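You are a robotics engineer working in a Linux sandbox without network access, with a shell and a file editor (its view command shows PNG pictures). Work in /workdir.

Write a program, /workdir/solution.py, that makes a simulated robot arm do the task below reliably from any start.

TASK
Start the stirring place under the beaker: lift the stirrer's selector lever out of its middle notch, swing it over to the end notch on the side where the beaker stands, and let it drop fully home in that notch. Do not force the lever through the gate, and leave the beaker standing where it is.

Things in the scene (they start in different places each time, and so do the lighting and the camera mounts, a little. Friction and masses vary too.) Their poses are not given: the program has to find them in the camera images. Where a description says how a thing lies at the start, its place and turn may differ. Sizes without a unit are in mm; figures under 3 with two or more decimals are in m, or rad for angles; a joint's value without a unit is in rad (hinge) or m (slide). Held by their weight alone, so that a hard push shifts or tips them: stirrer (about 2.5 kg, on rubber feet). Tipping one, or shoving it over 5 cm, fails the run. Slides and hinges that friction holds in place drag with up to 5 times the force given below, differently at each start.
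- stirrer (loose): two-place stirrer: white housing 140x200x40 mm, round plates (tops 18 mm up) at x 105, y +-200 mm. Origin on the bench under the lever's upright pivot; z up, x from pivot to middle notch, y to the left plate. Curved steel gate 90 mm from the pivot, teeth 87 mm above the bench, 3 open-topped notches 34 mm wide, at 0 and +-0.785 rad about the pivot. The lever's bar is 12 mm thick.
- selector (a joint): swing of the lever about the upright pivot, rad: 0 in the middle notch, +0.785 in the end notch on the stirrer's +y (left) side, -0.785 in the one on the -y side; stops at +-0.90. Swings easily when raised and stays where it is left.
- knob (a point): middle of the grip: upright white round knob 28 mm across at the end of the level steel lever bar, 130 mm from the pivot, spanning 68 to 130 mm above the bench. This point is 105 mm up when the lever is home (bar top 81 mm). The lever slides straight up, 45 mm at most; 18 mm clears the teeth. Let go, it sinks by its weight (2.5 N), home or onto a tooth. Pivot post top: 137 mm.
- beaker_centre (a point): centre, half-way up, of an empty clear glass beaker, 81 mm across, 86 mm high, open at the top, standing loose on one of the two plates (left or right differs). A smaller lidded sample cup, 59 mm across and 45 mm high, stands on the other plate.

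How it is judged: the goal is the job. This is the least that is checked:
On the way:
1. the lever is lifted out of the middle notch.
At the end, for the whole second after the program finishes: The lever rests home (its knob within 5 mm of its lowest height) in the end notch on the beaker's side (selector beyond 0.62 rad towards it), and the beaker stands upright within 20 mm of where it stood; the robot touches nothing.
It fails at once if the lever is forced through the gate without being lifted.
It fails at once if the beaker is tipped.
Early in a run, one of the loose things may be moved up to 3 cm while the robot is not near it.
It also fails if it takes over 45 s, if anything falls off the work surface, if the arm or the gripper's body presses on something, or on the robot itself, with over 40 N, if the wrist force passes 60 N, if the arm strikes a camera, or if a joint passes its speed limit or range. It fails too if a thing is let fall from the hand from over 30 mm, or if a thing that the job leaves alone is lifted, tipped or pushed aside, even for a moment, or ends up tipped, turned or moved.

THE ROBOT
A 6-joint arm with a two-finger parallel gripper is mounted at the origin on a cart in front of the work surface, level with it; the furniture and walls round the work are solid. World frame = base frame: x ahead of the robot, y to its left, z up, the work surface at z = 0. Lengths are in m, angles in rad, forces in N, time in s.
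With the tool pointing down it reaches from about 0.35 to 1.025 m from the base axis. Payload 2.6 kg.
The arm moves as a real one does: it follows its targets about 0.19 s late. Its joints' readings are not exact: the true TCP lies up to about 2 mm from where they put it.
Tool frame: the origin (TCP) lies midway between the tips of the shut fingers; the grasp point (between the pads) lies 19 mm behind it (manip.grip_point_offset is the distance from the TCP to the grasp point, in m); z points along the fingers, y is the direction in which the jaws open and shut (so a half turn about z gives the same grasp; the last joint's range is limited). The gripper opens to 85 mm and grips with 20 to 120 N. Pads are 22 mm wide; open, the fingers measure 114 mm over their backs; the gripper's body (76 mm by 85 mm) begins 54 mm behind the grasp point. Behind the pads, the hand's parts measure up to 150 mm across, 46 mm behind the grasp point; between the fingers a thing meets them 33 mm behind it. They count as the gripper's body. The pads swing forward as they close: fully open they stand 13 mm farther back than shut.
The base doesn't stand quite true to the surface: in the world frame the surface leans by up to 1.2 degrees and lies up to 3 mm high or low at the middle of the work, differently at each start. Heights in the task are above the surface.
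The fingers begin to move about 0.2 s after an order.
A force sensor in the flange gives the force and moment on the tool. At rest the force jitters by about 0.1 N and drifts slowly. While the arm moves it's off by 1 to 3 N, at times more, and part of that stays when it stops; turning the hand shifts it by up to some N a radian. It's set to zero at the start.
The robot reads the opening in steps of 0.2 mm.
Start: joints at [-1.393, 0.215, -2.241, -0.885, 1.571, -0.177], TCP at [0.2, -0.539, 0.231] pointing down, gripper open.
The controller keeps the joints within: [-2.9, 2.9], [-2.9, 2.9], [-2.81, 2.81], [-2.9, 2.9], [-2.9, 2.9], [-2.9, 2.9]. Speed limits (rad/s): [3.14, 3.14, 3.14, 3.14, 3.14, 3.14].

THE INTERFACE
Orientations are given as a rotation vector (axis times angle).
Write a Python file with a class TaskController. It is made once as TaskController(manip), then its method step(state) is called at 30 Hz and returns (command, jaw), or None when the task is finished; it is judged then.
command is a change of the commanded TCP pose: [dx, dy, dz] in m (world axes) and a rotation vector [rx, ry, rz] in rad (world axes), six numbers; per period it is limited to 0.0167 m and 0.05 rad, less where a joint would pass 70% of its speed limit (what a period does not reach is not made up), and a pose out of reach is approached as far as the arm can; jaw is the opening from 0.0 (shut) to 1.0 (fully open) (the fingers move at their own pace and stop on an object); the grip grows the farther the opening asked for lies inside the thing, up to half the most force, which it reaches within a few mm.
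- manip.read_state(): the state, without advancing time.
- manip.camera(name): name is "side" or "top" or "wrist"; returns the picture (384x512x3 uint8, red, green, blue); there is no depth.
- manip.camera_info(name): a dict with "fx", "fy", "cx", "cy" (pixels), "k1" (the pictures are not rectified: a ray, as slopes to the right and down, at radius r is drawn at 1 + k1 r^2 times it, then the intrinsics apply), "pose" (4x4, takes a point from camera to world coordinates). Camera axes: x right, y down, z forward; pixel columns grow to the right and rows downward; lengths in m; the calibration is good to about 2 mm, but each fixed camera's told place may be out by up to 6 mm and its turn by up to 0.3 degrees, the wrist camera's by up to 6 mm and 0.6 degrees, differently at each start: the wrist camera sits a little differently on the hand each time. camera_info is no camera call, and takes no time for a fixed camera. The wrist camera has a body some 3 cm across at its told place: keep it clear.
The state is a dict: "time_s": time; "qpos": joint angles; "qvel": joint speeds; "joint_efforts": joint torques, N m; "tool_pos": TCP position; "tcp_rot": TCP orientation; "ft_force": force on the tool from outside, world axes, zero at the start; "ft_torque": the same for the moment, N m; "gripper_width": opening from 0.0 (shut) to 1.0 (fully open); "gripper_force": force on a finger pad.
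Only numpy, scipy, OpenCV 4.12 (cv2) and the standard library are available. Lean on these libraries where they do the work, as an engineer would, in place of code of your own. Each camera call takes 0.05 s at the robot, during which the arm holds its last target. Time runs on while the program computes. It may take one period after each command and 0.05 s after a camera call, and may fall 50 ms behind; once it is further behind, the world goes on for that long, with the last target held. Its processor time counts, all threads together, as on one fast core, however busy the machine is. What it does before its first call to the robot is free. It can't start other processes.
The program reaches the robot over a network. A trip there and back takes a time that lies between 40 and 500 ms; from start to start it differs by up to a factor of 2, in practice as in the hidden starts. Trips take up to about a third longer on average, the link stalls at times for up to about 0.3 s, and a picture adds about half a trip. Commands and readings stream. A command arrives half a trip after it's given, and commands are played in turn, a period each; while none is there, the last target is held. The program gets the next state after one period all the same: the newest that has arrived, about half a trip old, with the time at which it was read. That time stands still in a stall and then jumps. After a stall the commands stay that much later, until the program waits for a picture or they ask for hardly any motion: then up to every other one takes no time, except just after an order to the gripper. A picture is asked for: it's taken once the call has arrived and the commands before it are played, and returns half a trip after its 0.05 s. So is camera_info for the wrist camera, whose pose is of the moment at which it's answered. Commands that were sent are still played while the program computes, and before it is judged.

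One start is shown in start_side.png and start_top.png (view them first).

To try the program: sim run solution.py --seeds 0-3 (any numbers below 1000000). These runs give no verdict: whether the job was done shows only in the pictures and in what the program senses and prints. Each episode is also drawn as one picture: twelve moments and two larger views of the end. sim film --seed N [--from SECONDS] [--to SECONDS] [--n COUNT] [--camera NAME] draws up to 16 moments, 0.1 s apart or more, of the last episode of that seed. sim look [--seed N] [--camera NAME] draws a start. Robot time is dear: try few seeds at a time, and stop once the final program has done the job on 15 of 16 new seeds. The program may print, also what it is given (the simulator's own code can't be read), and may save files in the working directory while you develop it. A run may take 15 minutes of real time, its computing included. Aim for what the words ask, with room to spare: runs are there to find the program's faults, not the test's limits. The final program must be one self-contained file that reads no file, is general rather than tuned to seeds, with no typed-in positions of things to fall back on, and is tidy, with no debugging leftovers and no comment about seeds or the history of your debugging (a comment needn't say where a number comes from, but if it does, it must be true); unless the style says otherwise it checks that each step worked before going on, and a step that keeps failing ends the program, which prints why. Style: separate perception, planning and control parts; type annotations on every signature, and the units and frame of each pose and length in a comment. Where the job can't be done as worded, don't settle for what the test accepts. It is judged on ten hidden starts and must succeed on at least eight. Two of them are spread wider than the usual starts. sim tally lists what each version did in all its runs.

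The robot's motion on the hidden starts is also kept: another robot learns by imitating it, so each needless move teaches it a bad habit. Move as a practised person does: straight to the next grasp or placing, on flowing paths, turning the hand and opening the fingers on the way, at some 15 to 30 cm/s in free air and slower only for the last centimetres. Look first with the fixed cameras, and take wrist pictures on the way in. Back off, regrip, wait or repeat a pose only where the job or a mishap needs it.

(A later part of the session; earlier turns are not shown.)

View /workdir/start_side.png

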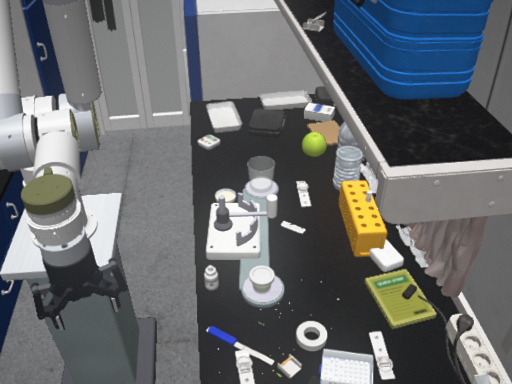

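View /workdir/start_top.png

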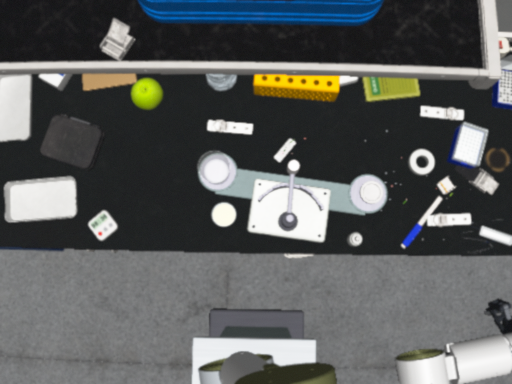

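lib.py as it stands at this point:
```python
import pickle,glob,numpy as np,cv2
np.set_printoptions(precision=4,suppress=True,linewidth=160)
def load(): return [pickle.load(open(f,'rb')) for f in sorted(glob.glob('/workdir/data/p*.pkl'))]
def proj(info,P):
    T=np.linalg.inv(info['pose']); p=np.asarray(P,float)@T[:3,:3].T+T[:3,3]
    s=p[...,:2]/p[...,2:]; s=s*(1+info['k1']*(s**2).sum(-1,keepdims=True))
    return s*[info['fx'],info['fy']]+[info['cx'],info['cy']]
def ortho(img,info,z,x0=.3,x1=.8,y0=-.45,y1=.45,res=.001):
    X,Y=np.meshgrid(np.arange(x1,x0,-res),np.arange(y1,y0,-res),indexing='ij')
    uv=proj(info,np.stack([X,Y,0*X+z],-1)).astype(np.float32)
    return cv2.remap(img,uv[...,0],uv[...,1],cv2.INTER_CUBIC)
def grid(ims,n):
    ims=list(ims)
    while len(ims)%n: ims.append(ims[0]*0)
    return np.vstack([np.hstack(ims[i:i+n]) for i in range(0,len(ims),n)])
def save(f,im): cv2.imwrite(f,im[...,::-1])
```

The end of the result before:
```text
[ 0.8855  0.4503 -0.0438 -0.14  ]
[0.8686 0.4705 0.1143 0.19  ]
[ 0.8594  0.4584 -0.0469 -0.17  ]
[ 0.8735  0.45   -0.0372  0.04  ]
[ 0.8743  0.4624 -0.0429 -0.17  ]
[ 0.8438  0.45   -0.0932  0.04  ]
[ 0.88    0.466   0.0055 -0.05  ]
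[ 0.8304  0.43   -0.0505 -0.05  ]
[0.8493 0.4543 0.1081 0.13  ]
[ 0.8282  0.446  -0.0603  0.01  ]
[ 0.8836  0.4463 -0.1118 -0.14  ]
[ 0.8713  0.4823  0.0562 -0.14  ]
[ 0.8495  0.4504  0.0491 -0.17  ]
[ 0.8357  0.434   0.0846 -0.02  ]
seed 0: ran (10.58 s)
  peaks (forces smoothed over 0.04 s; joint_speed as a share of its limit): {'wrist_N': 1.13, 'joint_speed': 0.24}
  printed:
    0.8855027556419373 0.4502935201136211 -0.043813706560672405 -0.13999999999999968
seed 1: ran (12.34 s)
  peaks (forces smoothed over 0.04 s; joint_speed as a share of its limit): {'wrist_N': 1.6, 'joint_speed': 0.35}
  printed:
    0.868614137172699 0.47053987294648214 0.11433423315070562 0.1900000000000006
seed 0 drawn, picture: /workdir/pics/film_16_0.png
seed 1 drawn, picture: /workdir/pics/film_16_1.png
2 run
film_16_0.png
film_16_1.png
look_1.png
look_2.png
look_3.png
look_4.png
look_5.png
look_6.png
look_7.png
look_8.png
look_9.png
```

```bash
cd /workdir; cat > a2.py <<'E'
from lib import *
from scipy.spatial.transform import Rotation as R
ims=[]
for f in sorted(glob.glob('d2/*')):
    log,pics=pickle.load(open(f,'rb'))
    for c,im,i,s0,s1,n in pics:
        print(c,n,s0['time_s'],s1['time_s'],s0['tool_pos'],s1['tool_pos'],i['pose'][:3,3],log[max(n-1,0)][1])
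    for s,p,r in log[::6]:
        print(round(s['time_s'],3),p,(s['tool_pos']-p)*1e3,(R.from_rotvec(s['tcp_rot'])*R.from_rotvec(r).inv()).as_rotvec(),s['ft_force'],s['qpos'][5])
    ims+= [pics[k][1] for k in (4,6,8)]
save('m.png',cv2.resize(grid(ims,3),None,fx=1.3,fy=1.3,interpolation=cv2.INTER_CUBIC))
E
python3 a2.py
```

View /workdir/m.png

View /workdir/pics/film_16_1.png

```text
top 0 0.1417 0.1417 [ 0.1991 -0.535   0.2275] [ 0.1991 -0.535   0.2275] [ 0.3707 -0.0056  1.3967] [ 0.1991 -0.5351  0.2275]
side 0 0.2667 0.2667 [ 0.1991 -0.5351  0.2275] [ 0.1991 -0.5351  0.2275] [ 0.3948 -1.0538  0.8824] [ 0.1991 -0.5351  0.2275]
wrist 0 0.4917 0.5667 [ 0.1991 -0.5351  0.2275] [ 0.1991 -0.5351  0.2275] [ 0.2328 -0.5945  0.369 ] [ 0.1991 -0.5351  0.2275]
wrist 90 3.75 3.825 [ 0.5491 -0.0629  0.214 ] [ 0.5495 -0.0625  0.2139] [ 0.615  -0.0602  0.3567] [ 0.5493 -0.0578  0.21  ]
wrist 111 4.7083 4.8083 [ 0.55   -0.0618  0.2138] [ 0.55   -0.0618  0.2138] [ 0.6155 -0.0594  0.3566] [ 0.5493 -0.0578  0.21  ]
wrist 135 5.7833 5.8833 [ 0.578  -0.0658  0.1843] [ 0.5791 -0.0659  0.184 ] [ 0.6446 -0.0635  0.3268] [ 0.579 -0.062  0.18 ]
wrist 156 6.75 6.8417 [ 0.5797 -0.0661  0.1838] [ 0.5797 -0.0661  0.1838] [ 0.6452 -0.0637  0.3266] [ 0.579 -0.062  0.18 ]
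wrist 180 7.825 7.925 [ 0.5798 -0.0662  0.1548] [ 0.5799 -0.0662  0.1543] [ 0.6454 -0.0637  0.2972] [ 0.579 -0.062  0.15 ]
wrist 201 8.8083 8.8917 [ 0.5797 -0.0661  0.1538] [ 0.5797 -0.0661  0.1538] [ 0.6452 -0.0636  0.2966] [ 0.579 -0.062  0.15 ]
side 201 9.0667 9.0667 [ 0.5797 -0.0661  0.1538] [ 0.5797 -0.0661  0.1538] [ 0.3948 -1.0538  0.8824] [ 0.579 -0.062  0.15 ]
top 201 9.2333 9.2333 [ 0.5797 -0.0661  0.1538] [ 0.5797 -0.0661  0.1538] [ 0.3707 -0.0056  1.3967] [ 0.579 -0.062  0.15 ]
0.0 [ 0.1991 -0.5351  0.2275] [-0.0047 -0.0064  0.0002] [ 0.  0. -0.] [0. 0. 0.] -0.17757639021694224
0.767 [ 0.2005 -0.5331  0.2275] [-1.493  -1.9929  0.0731] [ 0.      0.0001 -0.0047] [-0.1306 -0.1717 -0.0093] -0.1774234997827835
0.967 [ 0.2075 -0.5236  0.2271] [ -8.4514 -11.425    0.5233] [ 0.0001  0.0002 -0.026 ] [-0.2427 -0.3856 -0.318 ] -0.17745472843021598
1.175 [ 0.2225 -0.5032  0.2264] [-19.8081 -31.2718   5.0693] [-0.0092 -0.0015 -0.0633] [-0.536  -1.0976  0.3769] -0.17964501264397353
1.375 [ 0.2463 -0.4707  0.2252] [-32.8955 -49.4842   5.4156] [-0.0086 -0.0017 -0.1034] [-0.8624  0.5581 -1.0756] -0.188864812901494
1.567 [ 0.2784 -0.4269  0.2236] [-46.984  -69.3429   6.381 ] [-0.0089 -0.0021 -0.1472] [-1.8505 -0.3041 -0.0528] -0.20160428037688274
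1.767 [ 0.317  -0.3743  0.2216] [-58.5437 -85.6763   7.1874] [-0.0088 -0.0027 -0.1835] [-1.8891  1.4123 -1.0295] -0.21540239621000412
1.975 [ 0.3596 -0.3163  0.2195] [-65.0442 -95.1553   7.8821] [-0.0089 -0.0038 -0.2044] [-2.024  -1.4171 -0.0605] -0.22439564754379396
2.167 [ 0.4032 -0.2569  0.2173] [ -70.181  -102.5681    8.3752] [-0.0087 -0.005  -0.2184] [-3.3737 -0.3442 -0.8276] -0.2250601420446605
2.375 [ 0.4448 -0.2002  0.2152] [-67.0529 -98.5144   8.417 ] [-0.0082 -0.0068 -0.2057] [-4.4867 -0.9053 -0.0624] -0.21483751468635823
2.558 [ 0.4815 -0.1502  0.2134] [-64.9714 -94.507   10.6825] [-0.0103 -0.0124 -0.1973] [-3.5255 -0.8304  1.7294] -0.19742408120579663
2.775 [ 0.511  -0.11    0.2119] [-53.3388 -74.6335   8.5174] [-0.0065 -0.0105 -0.155 ] [-3.0879 -0.0845 -2.0765] -0.17802979227869192
2.967 [ 0.5319 -0.0815  0.2109] [-41.9536 -58.4556   7.8967] [-0.0052 -0.0112 -0.1185] [-4.0559 -0.5425  0.6746] -0.16695730423510025
3.167 [ 0.544  -0.065   0.2103] [-27.0551 -38.7569   7.8718] [-0.0055 -0.0148 -0.0738] [-5.475  -1.4375 -1.0047] -0.16177466092383674
3.367 [ 0.5488 -0.0585  0.21  ] [-12.8138 -21.0188   7.3442] [-0.0054 -0.0167 -0.0355] [-5.2783 -2.6697 -0.1278] -0.15876062015857734
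3.567 [ 0.5493 -0.0578  0.21  ] [-3.4782 -9.2478  4.7687] [-0.0037 -0.012  -0.0105] [-5.3078 -2.5404 -0.2876] -0.15735657944076356
4.025 [ 0.5493 -0.0578  0.21  ] [ 0.5831 -4.3383  3.8521] [-0.003  -0.0102 -0.0005] [-5.6985 -1.9908 -0.1774] -0.15648394557753573
4.233 [ 0.5493 -0.0578  0.21  ] [ 0.6619 -4.1887  3.781 ] [-0.003  -0.0099 -0.0003] [-5.476  -2.1016 -0.2026] -0.1564125447324091
4.425 [ 0.5493 -0.0578  0.21  ] [ 0.7247 -4.1193  3.8135] [-0.0031 -0.01   -0.0002] [-5.5961 -1.9831 -0.1942] -0.15633476412076966
4.9 [ 0.5504 -0.0579  0.2089] [-0.2938 -3.8935  4.8936] [-0.003  -0.0101 -0.0001] [-5.5201 -1.9366 -0.3209] -0.15636007846076208
5.092 [ 0.5596 -0.0592  0.1996] [-9.3887 -2.5892 13.9271] [-0.0029 -0.0096 -0.0001] [-5.7662 -1.9583 -0.1962] -0.15620502270194409
5.3 [ 0.5728 -0.0611  0.1863] [-18.1664  -1.2232  21.1202] [-0.0018 -0.0061 -0.0001] [-5.2117 -2.06   -0.2693] -0.1547027980309902
5.5 [ 0.5789 -0.0619  0.1802] [-12.346   -2.2394  15.8821] [-0.0022 -0.0075 -0.0003] [-6.1422 -2.3544 -0.0636] -0.15158188848249
5.975 [ 0.579 -0.062  0.18 ] [ 0.5788 -3.9605  4.1214] [-0.003  -0.0102 -0.    ] [-5.4874 -1.8508  0.0895] -0.14821039480870613
6.175 [ 0.579 -0.062  0.18 ] [ 0.7468 -4.0082  4.0234] [-0.003  -0.0103 -0.0001] [-5.5291 -1.7172 -0.0846] -0.14815295967940043
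6.375 [ 0.579 -0.062  0.18 ] [ 0.7352 -4.0229  3.8949] [-0.003  -0.0101 -0.0001] [-5.2802 -1.6116 -0.3833] -0.1481155583549198
6.583 [ 0.579 -0.062  0.18 ] [ 0.7496 -4.0393  3.8772] [-0.003  -0.0101 -0.0001] [-5.3113 -1.6899 -0.0335] -0.14813900698292387
7.033 [ 0.579  -0.062   0.1754] [ 0.6723 -4.1635  8.357 ] [-0.0035 -0.0098 -0.0001] [-5.3504 -1.832  -0.1457] -0.1481375536709965
7.233 [ 0.579  -0.062   0.1627] [ 1.6624 -4.4075 20.3564] [-0.0042 -0.0122 -0.    ] [-5.4666 -1.0872  0.0407] -0.14813719967021186
7.433 [ 0.579  -0.062   0.1519] [ 3.5297 -5.0114 23.4652] [-0.0052 -0.0153 -0.0001] [-5.3025 -1.5539  0.5165] -0.148179232129217
7.633 [ 0.579 -0.062  0.15 ] [ 1.2916 -4.3504 11.3686] [-0.0036 -0.0099 -0.0001] [-5.4552 -1.7287 -0.3234] -0.14813880055592793
8.125 [ 0.579 -0.062  0.15 ] [ 0.8888 -4.2134  4.1911] [-0.0037 -0.0105 -0.    ] [-5.2345 -1.7176  0.1909] -0.1482053951330622
8.325 [ 0.579 -0.062  0.15 ] [ 0.7318 -4.2     3.9173] [-0.0036 -0.01   -0.0001] [-5.1713 -2.1473  0.276 ] -0.14812069302076875
8.525 [ 0.579 -0.062  0.15 ] [ 0.7129 -4.1659  3.8556] [-0.0036 -0.0099 -0.    ] [-5.374  -1.7964  0.2583] -0.14816741270724748
top 0 0.1917 0.1917 [ 0.1988 -0.5346  0.2242] [ 0.1988 -0.5346  0.2242] [0.393  0.0008 1.3916] [ 0.199  -0.5348  0.2246]
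side 0 0.475 0.475 [ 0.1989 -0.5347  0.2243] [ 0.1989 -0.5347  0.2243] [ 0.4272 -1.0379  0.9172] [ 0.199  -0.5348  0.2246]
wrist 0 0.7667 0.9167 [ 0.1988 -0.5346  0.2242] [ 0.1988 -0.5346  0.2241] [ 0.2327 -0.5948  0.3653] [ 0.199  -0.5348  0.2246]
wrist 90 4.2167 4.3833 [0.5685 0.1277 0.2169] [0.5693 0.1284 0.2168] [0.6297 0.1518 0.36  ] [0.5687 0.1332 0.21  ]
wrist 111 5.375 5.5333 [0.5695 0.1289 0.2168] [0.5695 0.1288 0.2167] [0.63   0.1523 0.3599] [0.5687 0.1332 0.21  ]
wrist 135 6.6417 6.825 [0.5981 0.1343 0.1869] [0.5989 0.1345 0.1872] [0.6593 0.1581 0.3302] [0.5982 0.1389 0.18  ]
wrist 156 7.825 7.9917 [0.599  0.1344 0.1868] [0.599  0.1344 0.1867] [0.6594 0.158  0.3299] [0.5982 0.1389 0.18  ]
wrist 180 9.1 9.25 [0.5992 0.1344 0.1575] [0.5993 0.1344 0.1572] [0.6596 0.158  0.3004] [0.5982 0.1389 0.15  ]
wrist 201 10.2583 10.4083 [0.599  0.1344 0.1568] [0.599  0.1344 0.1567] [0.6595 0.158  0.2999] [0.5982 0.1389 0.15  ]
side 201 10.6833 10.6833 [0.599  0.1344 0.1568] [0.599  0.1344 0.1568] [ 0.4272 -1.0379  0.9172] [0.5982 0.1389 0.15  ]
top 201 10.95 10.95 [0.599  0.1344 0.1568] [0.599  0.1344 0.1568] [0.393  0.0008 1.3916] [0.5982 0.1389 0.15  ]
0.0 [ 0.199  -0.5348  0.2246] [-0.005  -0.009   0.0002] [ 0.  0. -0.] [0. 0. 0.] -0.17748254197289176
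1.133 [ 0.2005 -0.532   0.2245] [-1.682  -2.5672 -0.323 ] [ 0.001   0.0003 -0.006 ] [-0.279   0.2663 -0.7555] -0.1775228226043433
1.333 [ 0.2078 -0.5188  0.2242] [ -8.9807 -15.7509  -0.0928] [ 0.0013  0.0006 -0.0338] [-0.1859  0.4038 -0.6392] -0.17752573148823403
1.533 [ 0.2237 -0.4902  0.2236] [-23.1147 -44.21     3.771 ] [-0.0057 -0.0006 -0.0892] [-0.5966  0.0473 -0.2213] -0.1792938329692362
1.733 [ 0.2489 -0.4447  0.2226] [-40.2206 -77.0571   7.2378] [-0.011  -0.0019 -0.155 ] [-0.5662  0.1312 -1.0182] -0.19075928991794336
1.925 [ 0.2828 -0.3834  0.2213] [ -59.5923 -113.3116    8.9686] [-0.0122 -0.0026 -0.2296] [ 0.5908 -0.3146 -0.1822] -0.20904533443085432
2.133 [ 0.3235 -0.3098  0.2197] [ -74.7428 -141.6739   10.1061] [-0.0121 -0.0036 -0.2888] [-1.6881  2.0346 -1.1481] -0.2341204403548399
2.333 [ 0.3685 -0.2286  0.2179] [ -86.2724 -163.6396   11.083 ] [-0.0119 -0.005  -0.3346] [ 0.4461  0.4549 -0.0053] -0.2526433476864346
2.525 [ 0.4145 -0.1454  0.2161] [ -93.6458 -178.2347   11.7991] [-0.0115 -0.0073 -0.3622] [-0.2102  2.6964  1.0869] -0.2556795929671454
2.725 [ 0.4584 -0.0661  0.2144] [ -92.8906 -178.0631   12.0754] [-0.0098 -0.0109 -0.3582] [ 1.518  -0.2146  0.6322] -0.234797347395922
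2.933 [0.4971 0.0038 0.2128] [ -85.5829 -161.4473   12.9409] [-0.0085 -0.0163 -0.3239] [-0.1345  2.9859  1.1315] -0.19253777309467066
3.117 [0.5283 0.0601 0.2116] [ -77.901  -144.9791   12.1196] [-0.0046 -0.016  -0.2889] [ 2.3636  2.3789 -0.1981] -0.15731127129490108
3.325 [0.5503 0.1    0.2107] [ -59.6533 -110.8774   11.4786] [-0.0017 -0.0169 -0.2167] [ 0.6379  4.7614 -1.8153] -0.13437548149442022
3.525 [0.5632 0.1231 0.2102] [-39.3316 -75.9339  12.3725] [-0.     -0.0243 -0.1438] [-1.4189  4.8829 -1.0365] -0.12980049886744674
3.733 [0.5682 0.1322 0.21  ] [-21.1163 -40.848   11.0236] [ 0.0014 -0.0235 -0.0768] [ 1.511   5.3264 -1.1955] -0.1300720537018351
3.925 [0.5687 0.1332 0.21  ] [ -7.9438 -17.9136   8.9926] [ 0.0017 -0.0197 -0.0288] [ 0.1028  4.9329 -1.8464] -0.13706847498894512
4.583 [0.5687 0.1332 0.21  ] [ 0.7448 -4.574   6.8194] [ 0.0004 -0.0156 -0.0004] [ 0.5166  4.6684 -0.6466] -0.14214054127054185
4.767 [0.5687 0.1332 0.21  ] [ 0.7709 -4.4665  6.7483] [ 0.0003 -0.0154 -0.0001] [ 0.4756  4.942  -0.8886] -0.14218783829303447
4.983 [0.5687 0.1332 0.21  ] [ 0.7648 -4.3942  6.7257] [ 0.0002 -0.0154  0.    ] [ 0.3026  4.3608 -0.6787] -0.1421422816821203
5.633 [0.5698 0.1334 0.2089] [-0.2519 -4.6027  7.8052] [ 0.0002 -0.0154 -0.    ] [ 0.6379  4.7267 -0.679 ] -0.14210853236659185
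5.817 [0.579  0.1352 0.1996] [-9.4176 -6.3503 17.1488] [ 0.0002 -0.0154  0.0001] [ 0.4499  4.6668 -0.7971] -0.1421483240537339
6.033 [0.592  0.1377 0.1863] [-21.0455  -8.3112  26.7816] [-0.0001 -0.0104  0.0009] [0.2119 4.207  0.1332] -0.14216612910274454
6.225 [0.5981 0.1389 0.1802] [-16.9133  -7.7001  23.7847] [ 0.0001 -0.0128  0.0031] [0.3541 5.7879 0.0533] -0.14216914903789576
6.9 [0.5982 0.1389 0.18  ] [ 0.7722 -4.3555  7.0791] [ 0.0003 -0.0158  0.0003] [ 0.6631  4.9826 -0.5385] -0.135319570285859
7.117 [0.5982 0.1389 0.18  ] [ 0.7954 -4.3287  6.883 ] [ 0.0003 -0.0156  0.0002] [ 0.562   5.042  -0.3358] -0.1351954151839951
7.325 [0.5982 0.1389 0.18  ] [ 0.7856 -4.4713  6.7759] [-0.0003 -0.0155  0.0001] [ 0.7786  4.8513 -0.4305] -0.13506655253929178
7.5 [0.5982 0.1389 0.18  ] [ 0.8053 -4.5007  6.7726] [-0.0003 -0.0154  0.0001] [ 0.5996  4.9989 -0.2645] -0.1350997069555319
8.167 [0.5982 0.1389 0.1754] [ 0.769  -4.4665 11.2991] [-0.0003 -0.0154  0.0001] [ 0.6754  4.9233 -0.3946] -0.13510320963973768
8.392 [0.5982 0.1389 0.1627] [ 1.0689 -4.4091 23.8732] [-0.0002 -0.0162  0.0002] [ 0.7181  4.728  -0.1588] -0.13510823143910128
8.592 [0.5982 0.1389 0.1519] [ 3.2407 -4.3248 31.2316] [-0.0001 -0.0205  0.0001] [ 0.4362  5.2383 -0.4143] -0.13505272636816307
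8.792 [0.5982 0.1389 0.15  ] [ 2.041  -4.4263 19.8249] [-0.0002 -0.0169  0.    ] [ 1.2171  4.925  -0.8802] -0.13506447683796352
9.442 [0.5982 0.1389 0.15  ] [ 0.9482 -4.4602  7.025 ] [-0.0003 -0.0159  0.0001] [ 0.7551  4.7885 -0.2923] -0.1350334583232562
9.65 [0.5982 0.1389 0.15  ] [ 0.8974 -4.4827  6.9125] [-0.0003 -0.0158  0.0001] [ 1.0171  4.7278 -0.2719] -0.13508181365844749
9.85 [0.5982 0.1389 0.15  ] [ 0.8332 -4.4711  6.8017] [-0.0003 -0.0156  0.0001] [ 0.7358  4.8576 -0.1323] -0.1350986517495395
```

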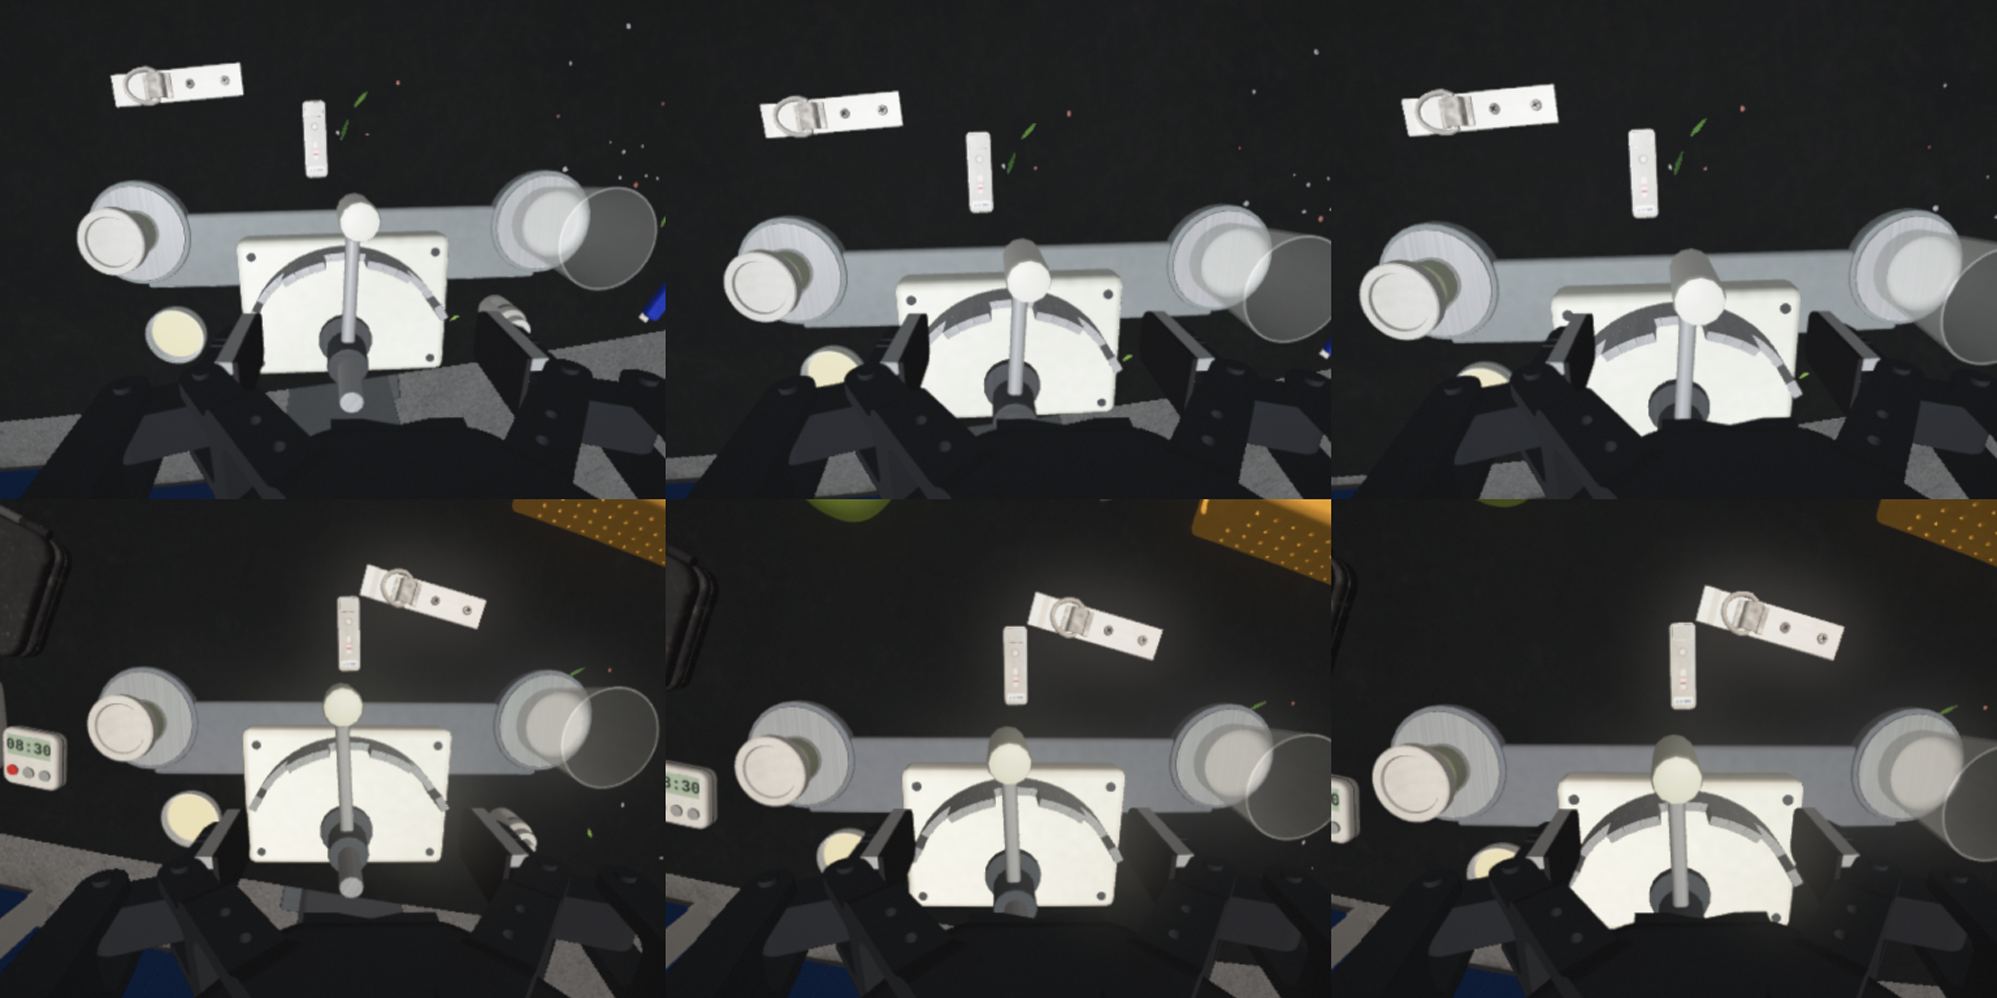

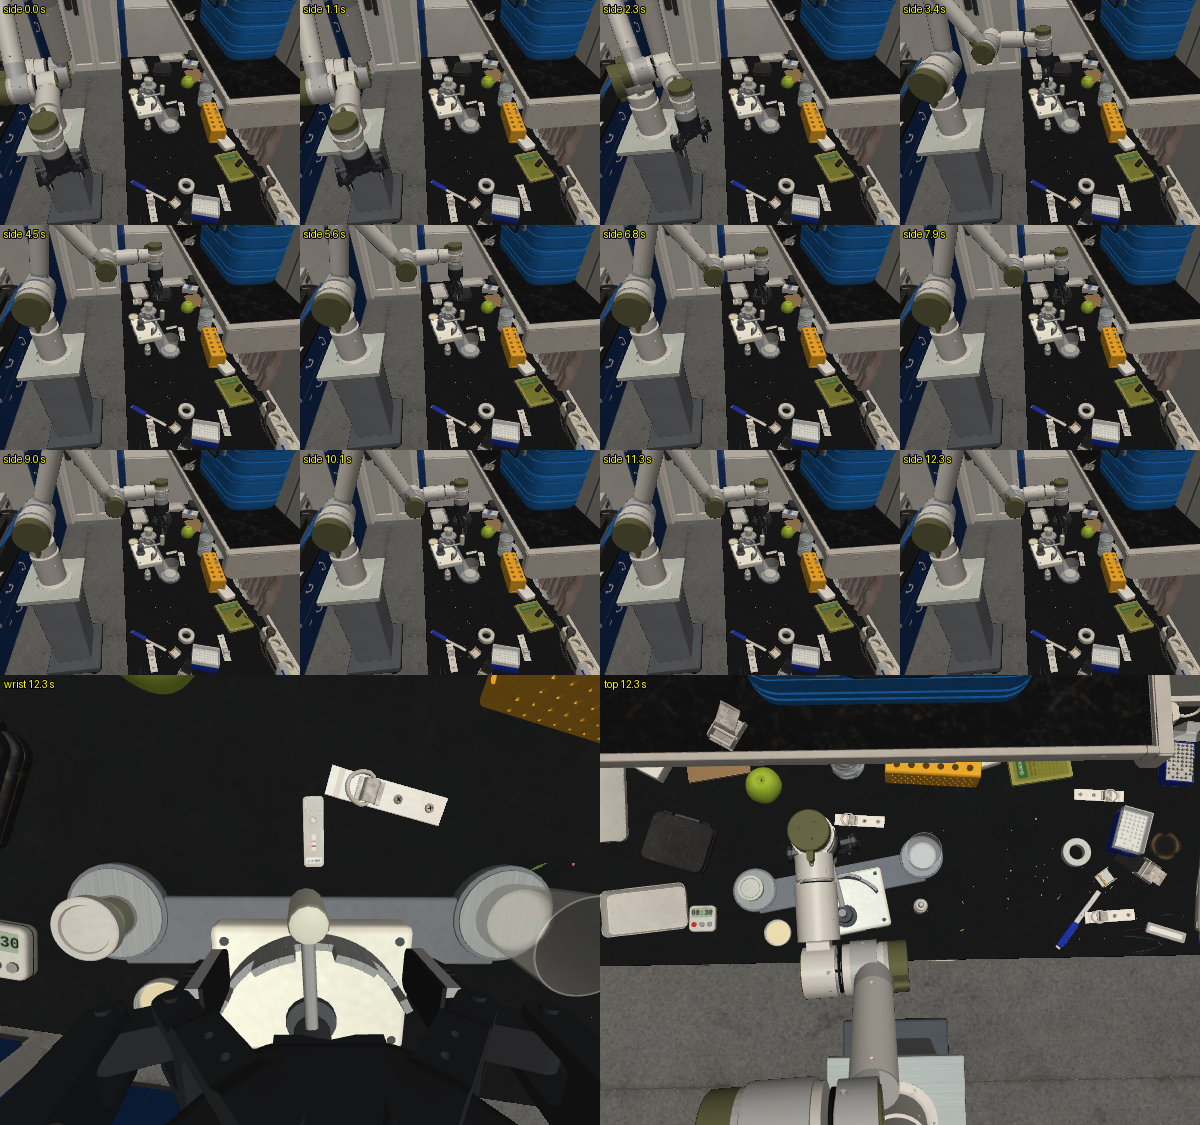

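```bash
cd /workdir; cat > a3.py <<'E'
from lib import *
ims=[]
for f in sorted(glob.glob('d2/*')):
    log,pics=pickle.load(open(f,'rb'))
    ims.append(cv2.resize(pics[4][1][120:340,50:512],None,fx=4,fy=4,interpolation=cv2.INTER_CUBIC))
save('m.png',grid(ims,1))
D=load()
save('m2.png',grid([cv2.resize(np.hstack([d['wrist'][215:305,150:220],d['wrist'][215:305,350:440]]),None,fx=4,fy=4,interpolation=cv2.INTER_CUBIC) for d in D[:12]],3))
E
python3 a3.py
```

View /workdir/m.png

View /workdir/m2.png

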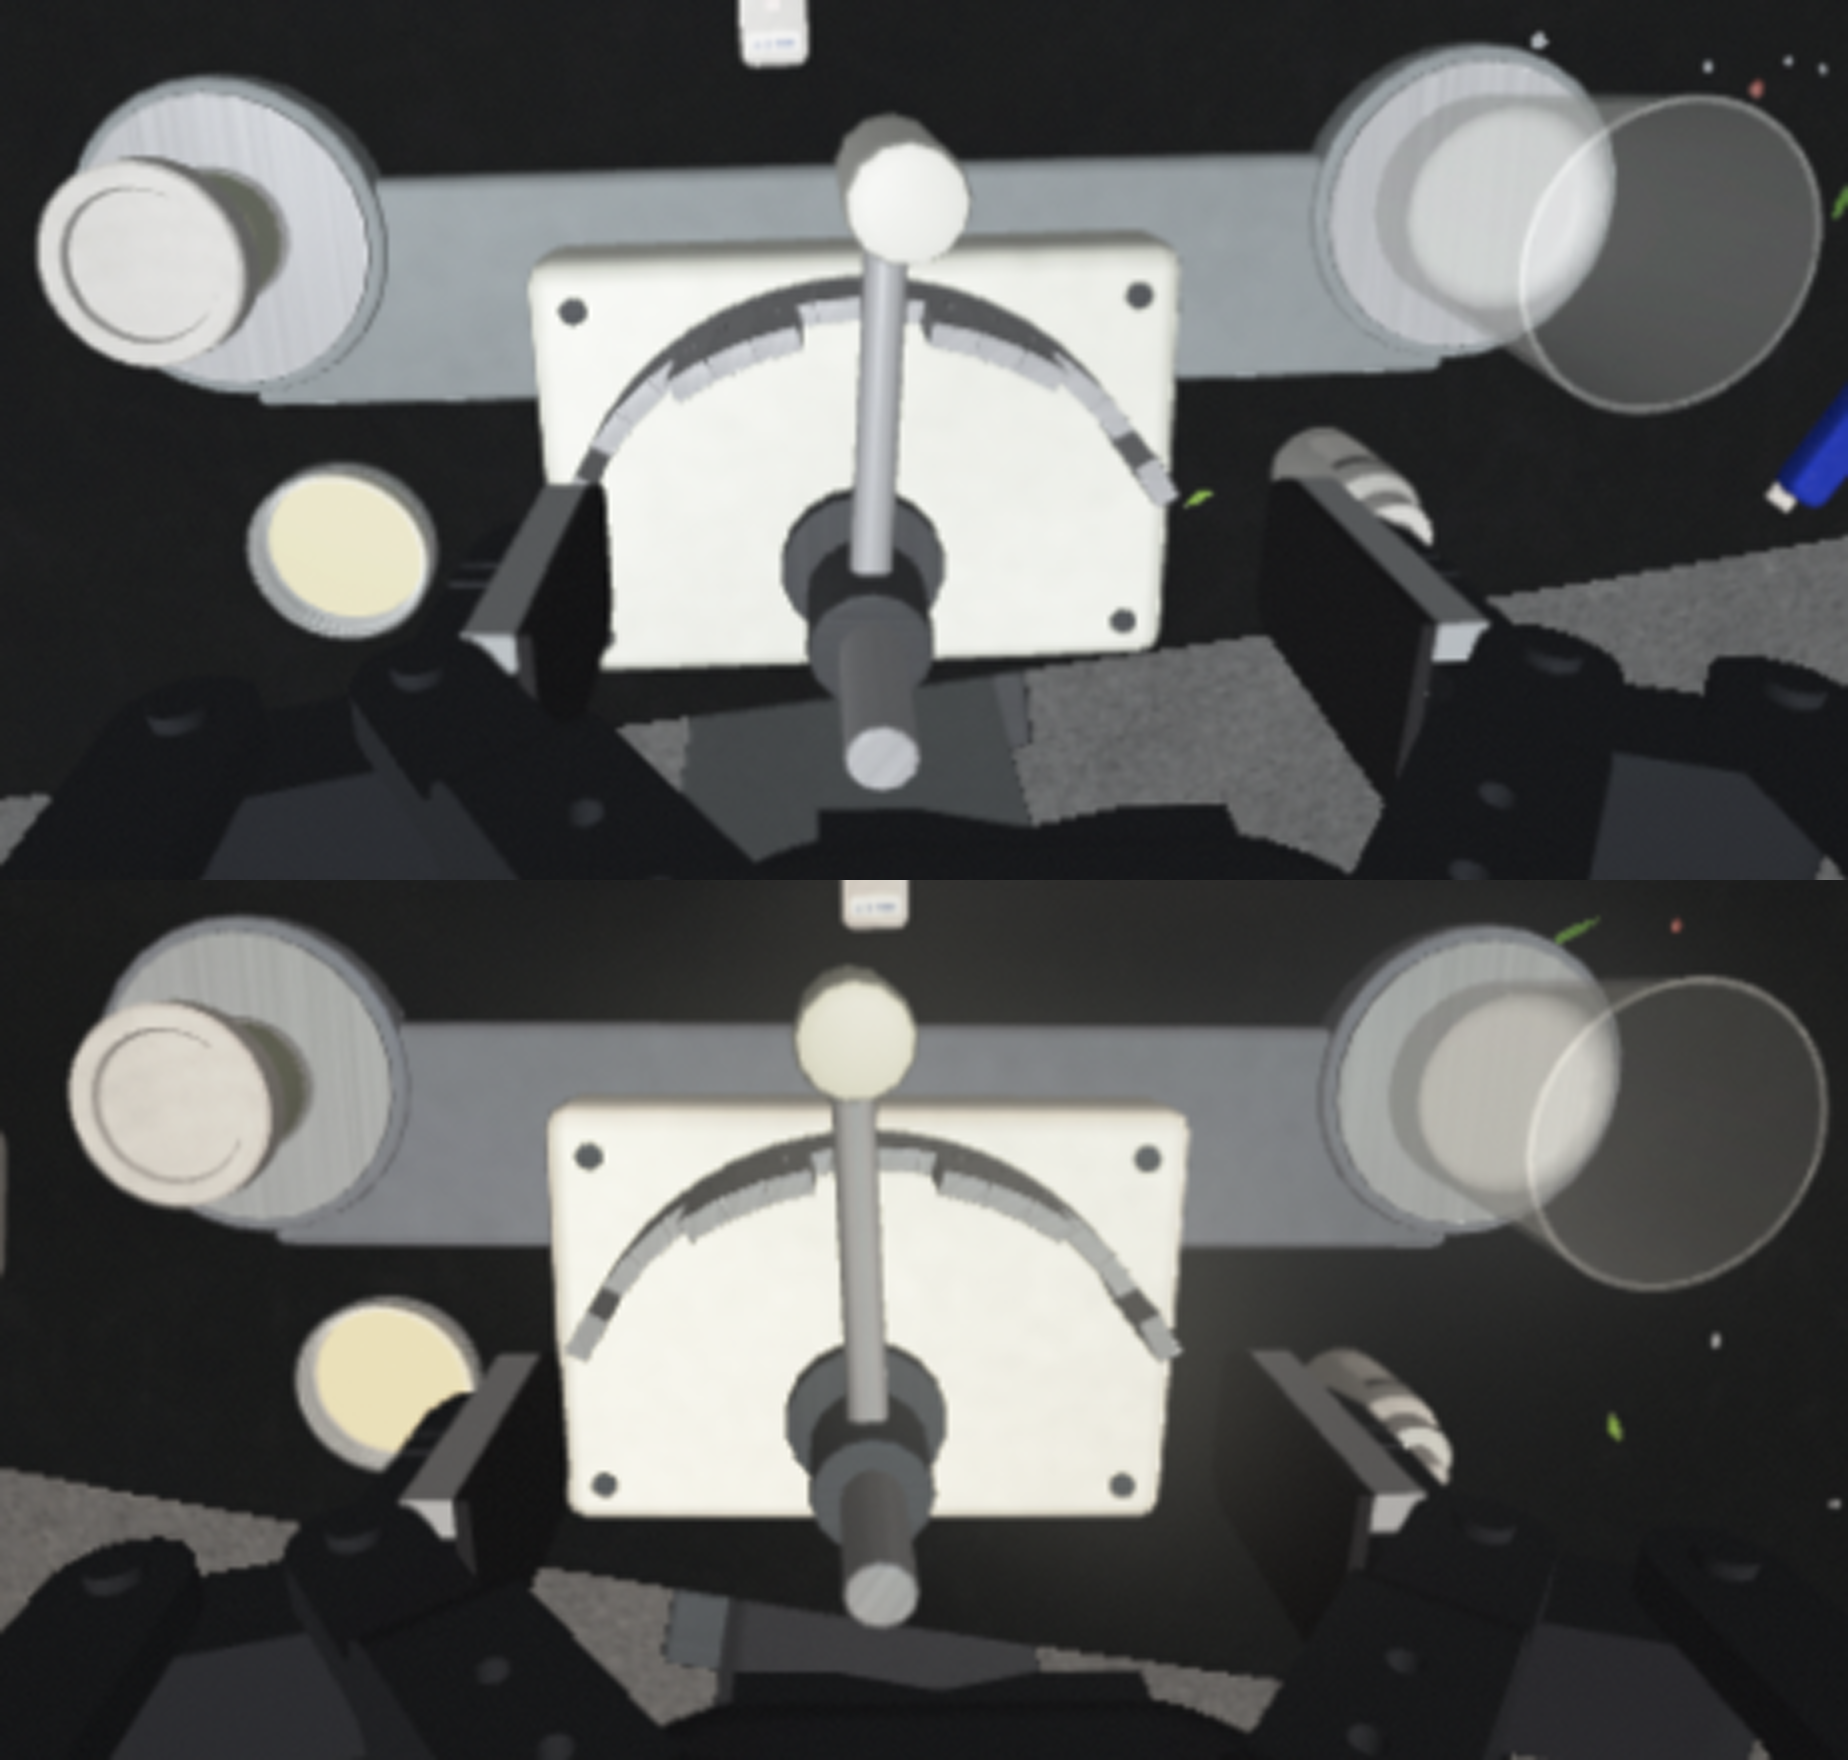

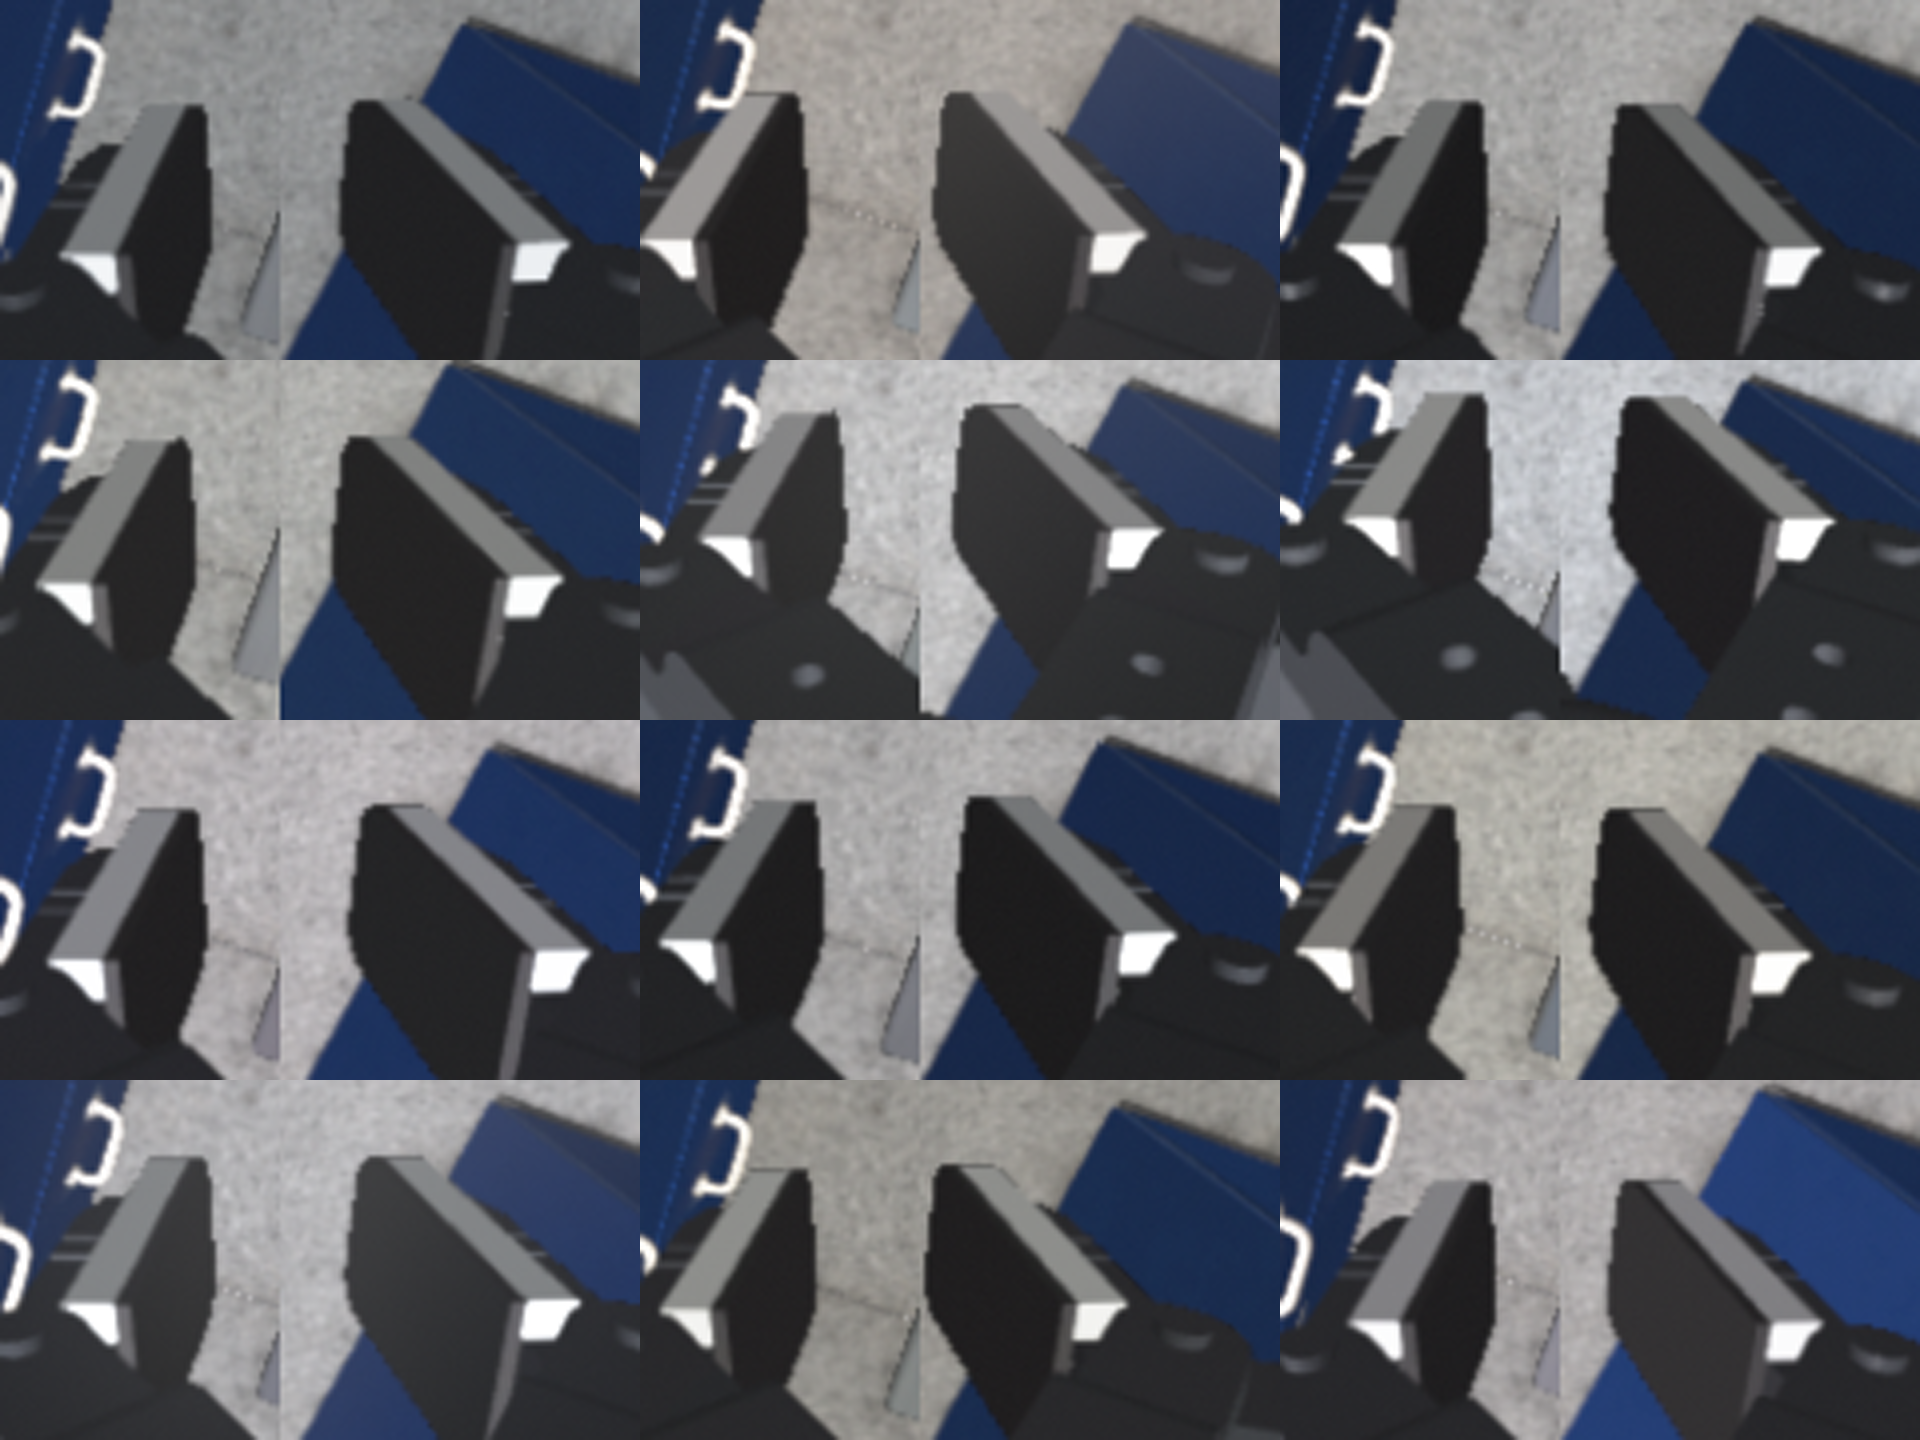

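```bash
cd /workdir; cat > a4.py <<'E'
from lib import *
from scipy.optimize import least_squares
from scipy.spatial.transform import Rotation as R
# hand-picked points in the 4x crop of seed 1 (second panel), used to measure the stirrer
log,pics=pickle.load(open(sorted(glob.glob('d2/*'))[1],'rb'))
info=pics[4][2]
px=lambda u,v:np.array([(u+.5)/4-.5+50,(v-880+.5)/4-.5+120])
obs=np.array([px(856,1039),px(881,1595),px(588,1156),px(1147,1158),px(604,1484),px(1122,1485)])
def f(p):
    P=np.array([[.13,0,.13],[0,0,.137],[p[6],p[8],.041],[p[6],-p[8],.041],[p[7],p[8],.041],[p[7],-p[8],.041]])
    return np.r_[(proj(info,R.from_rotvec(p[3:6]).apply(P)+p[:3])-obs).ravel(),p[3:5]/.02,p[2]/.004]
s=least_squares(f,[.47,.11,0,0,0,.19,.08,-.03,.09]);print(s.x,s.fun)
T=np.eye(4);T[:3,:3]=R.from_rotvec(s.x[3:6]).as_matrix();T[:3,3]=s.x[:3]
i=dict(info,pose=np.linalg.inv(T)@info['pose'])
K=np.array([[i['fx'],0,i['cx']],[0,i['fy'],i['cy']],[0,0,1]])
def back(u,v,z):
    q=cv2.undistortPoints(px(u,v)[None,None],K,np.array([i['k1'],0,0,0]))[0,0]
    o,r=i['pose'][:3,3],i['pose'][:3,:3]@np.r_[q,1];return (o+r*(z-o[2])/r[2])*1e3
for n,u,v,z in [('hl',556,1260,.038),('hr',1180,1260,.038),('hb',700,1516,.038),('hf',700,1105,.038),('beamf',600,1024,.008),('beamb',400,1245,.008),('beamend',278,1240,.008),('kl',796,1039,.13),('kr',915,1039,.13),('pl',845,1595,.137),('pr',918,1595,.137),('basel',786,1420,.044),('baser',946,1420,.044),('plate top',240,916,.014),('plate r',410,1080,.014),('platebot',270,1229,.014),('screw',574,1156,.041),('gate',760,1152,.04),('lidl',69,1100,.063),('lidr',272,1110,.063),('riml',1530,1160,.104),('rimr',1826,1110,.104)]: print(n,back(u,v,z))
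E
python3 a4.py
```

```text
[ 0.4746  0.1098  0.0009 -0.0203  0.003   0.2057  0.0833 -0.027   0.0846] [ 2.3685  0.0558 -2.672  -0.081  -1.039   1.092  -0.6802 -1.0427  1.1611  0.514   0.739  -0.5543 -1.013   0.1517  0.2189]
hl [50.5002 96.5484 38.    ]
hr [ 48.4431 -98.4573  38.    ]
hb [-40.0277  55.4304  38.    ]
hf [99.2584 48.8848 38.    ]
beamf [120.8668  84.6143   8.    ]
beamb [ 46.2232 159.3572   8.    ]
beamend [ 48.3439 202.6423   8.    ]
kl [130.253   14.7011 130.    ]
kr [129.9081 -10.4652 130.    ]
pl [ -0.0597   5.9701 137.    ]
pr [ -0.1618 -11.2366 137.    ]
basel [-1.8176 25.2669 44.    ]
baser [ -2.2306 -25.6313  44.    ]
plate top [158.138  197.0014  14.    ]
plate r [104.4564 146.9679  14.    ]
platebot [ 54.1677 201.496   14.    ]
screw [84.6488 87.5415 41.    ]
gate [84.963  31.0539 40.    ]
lidl [108.2147 228.386   63.    ]
lidr [104.2814 167.6855  63.    ]
riml [  95.5827 -162.6398  104.    ]
rimr [ 107.436  -237.5291  104.    ]
```

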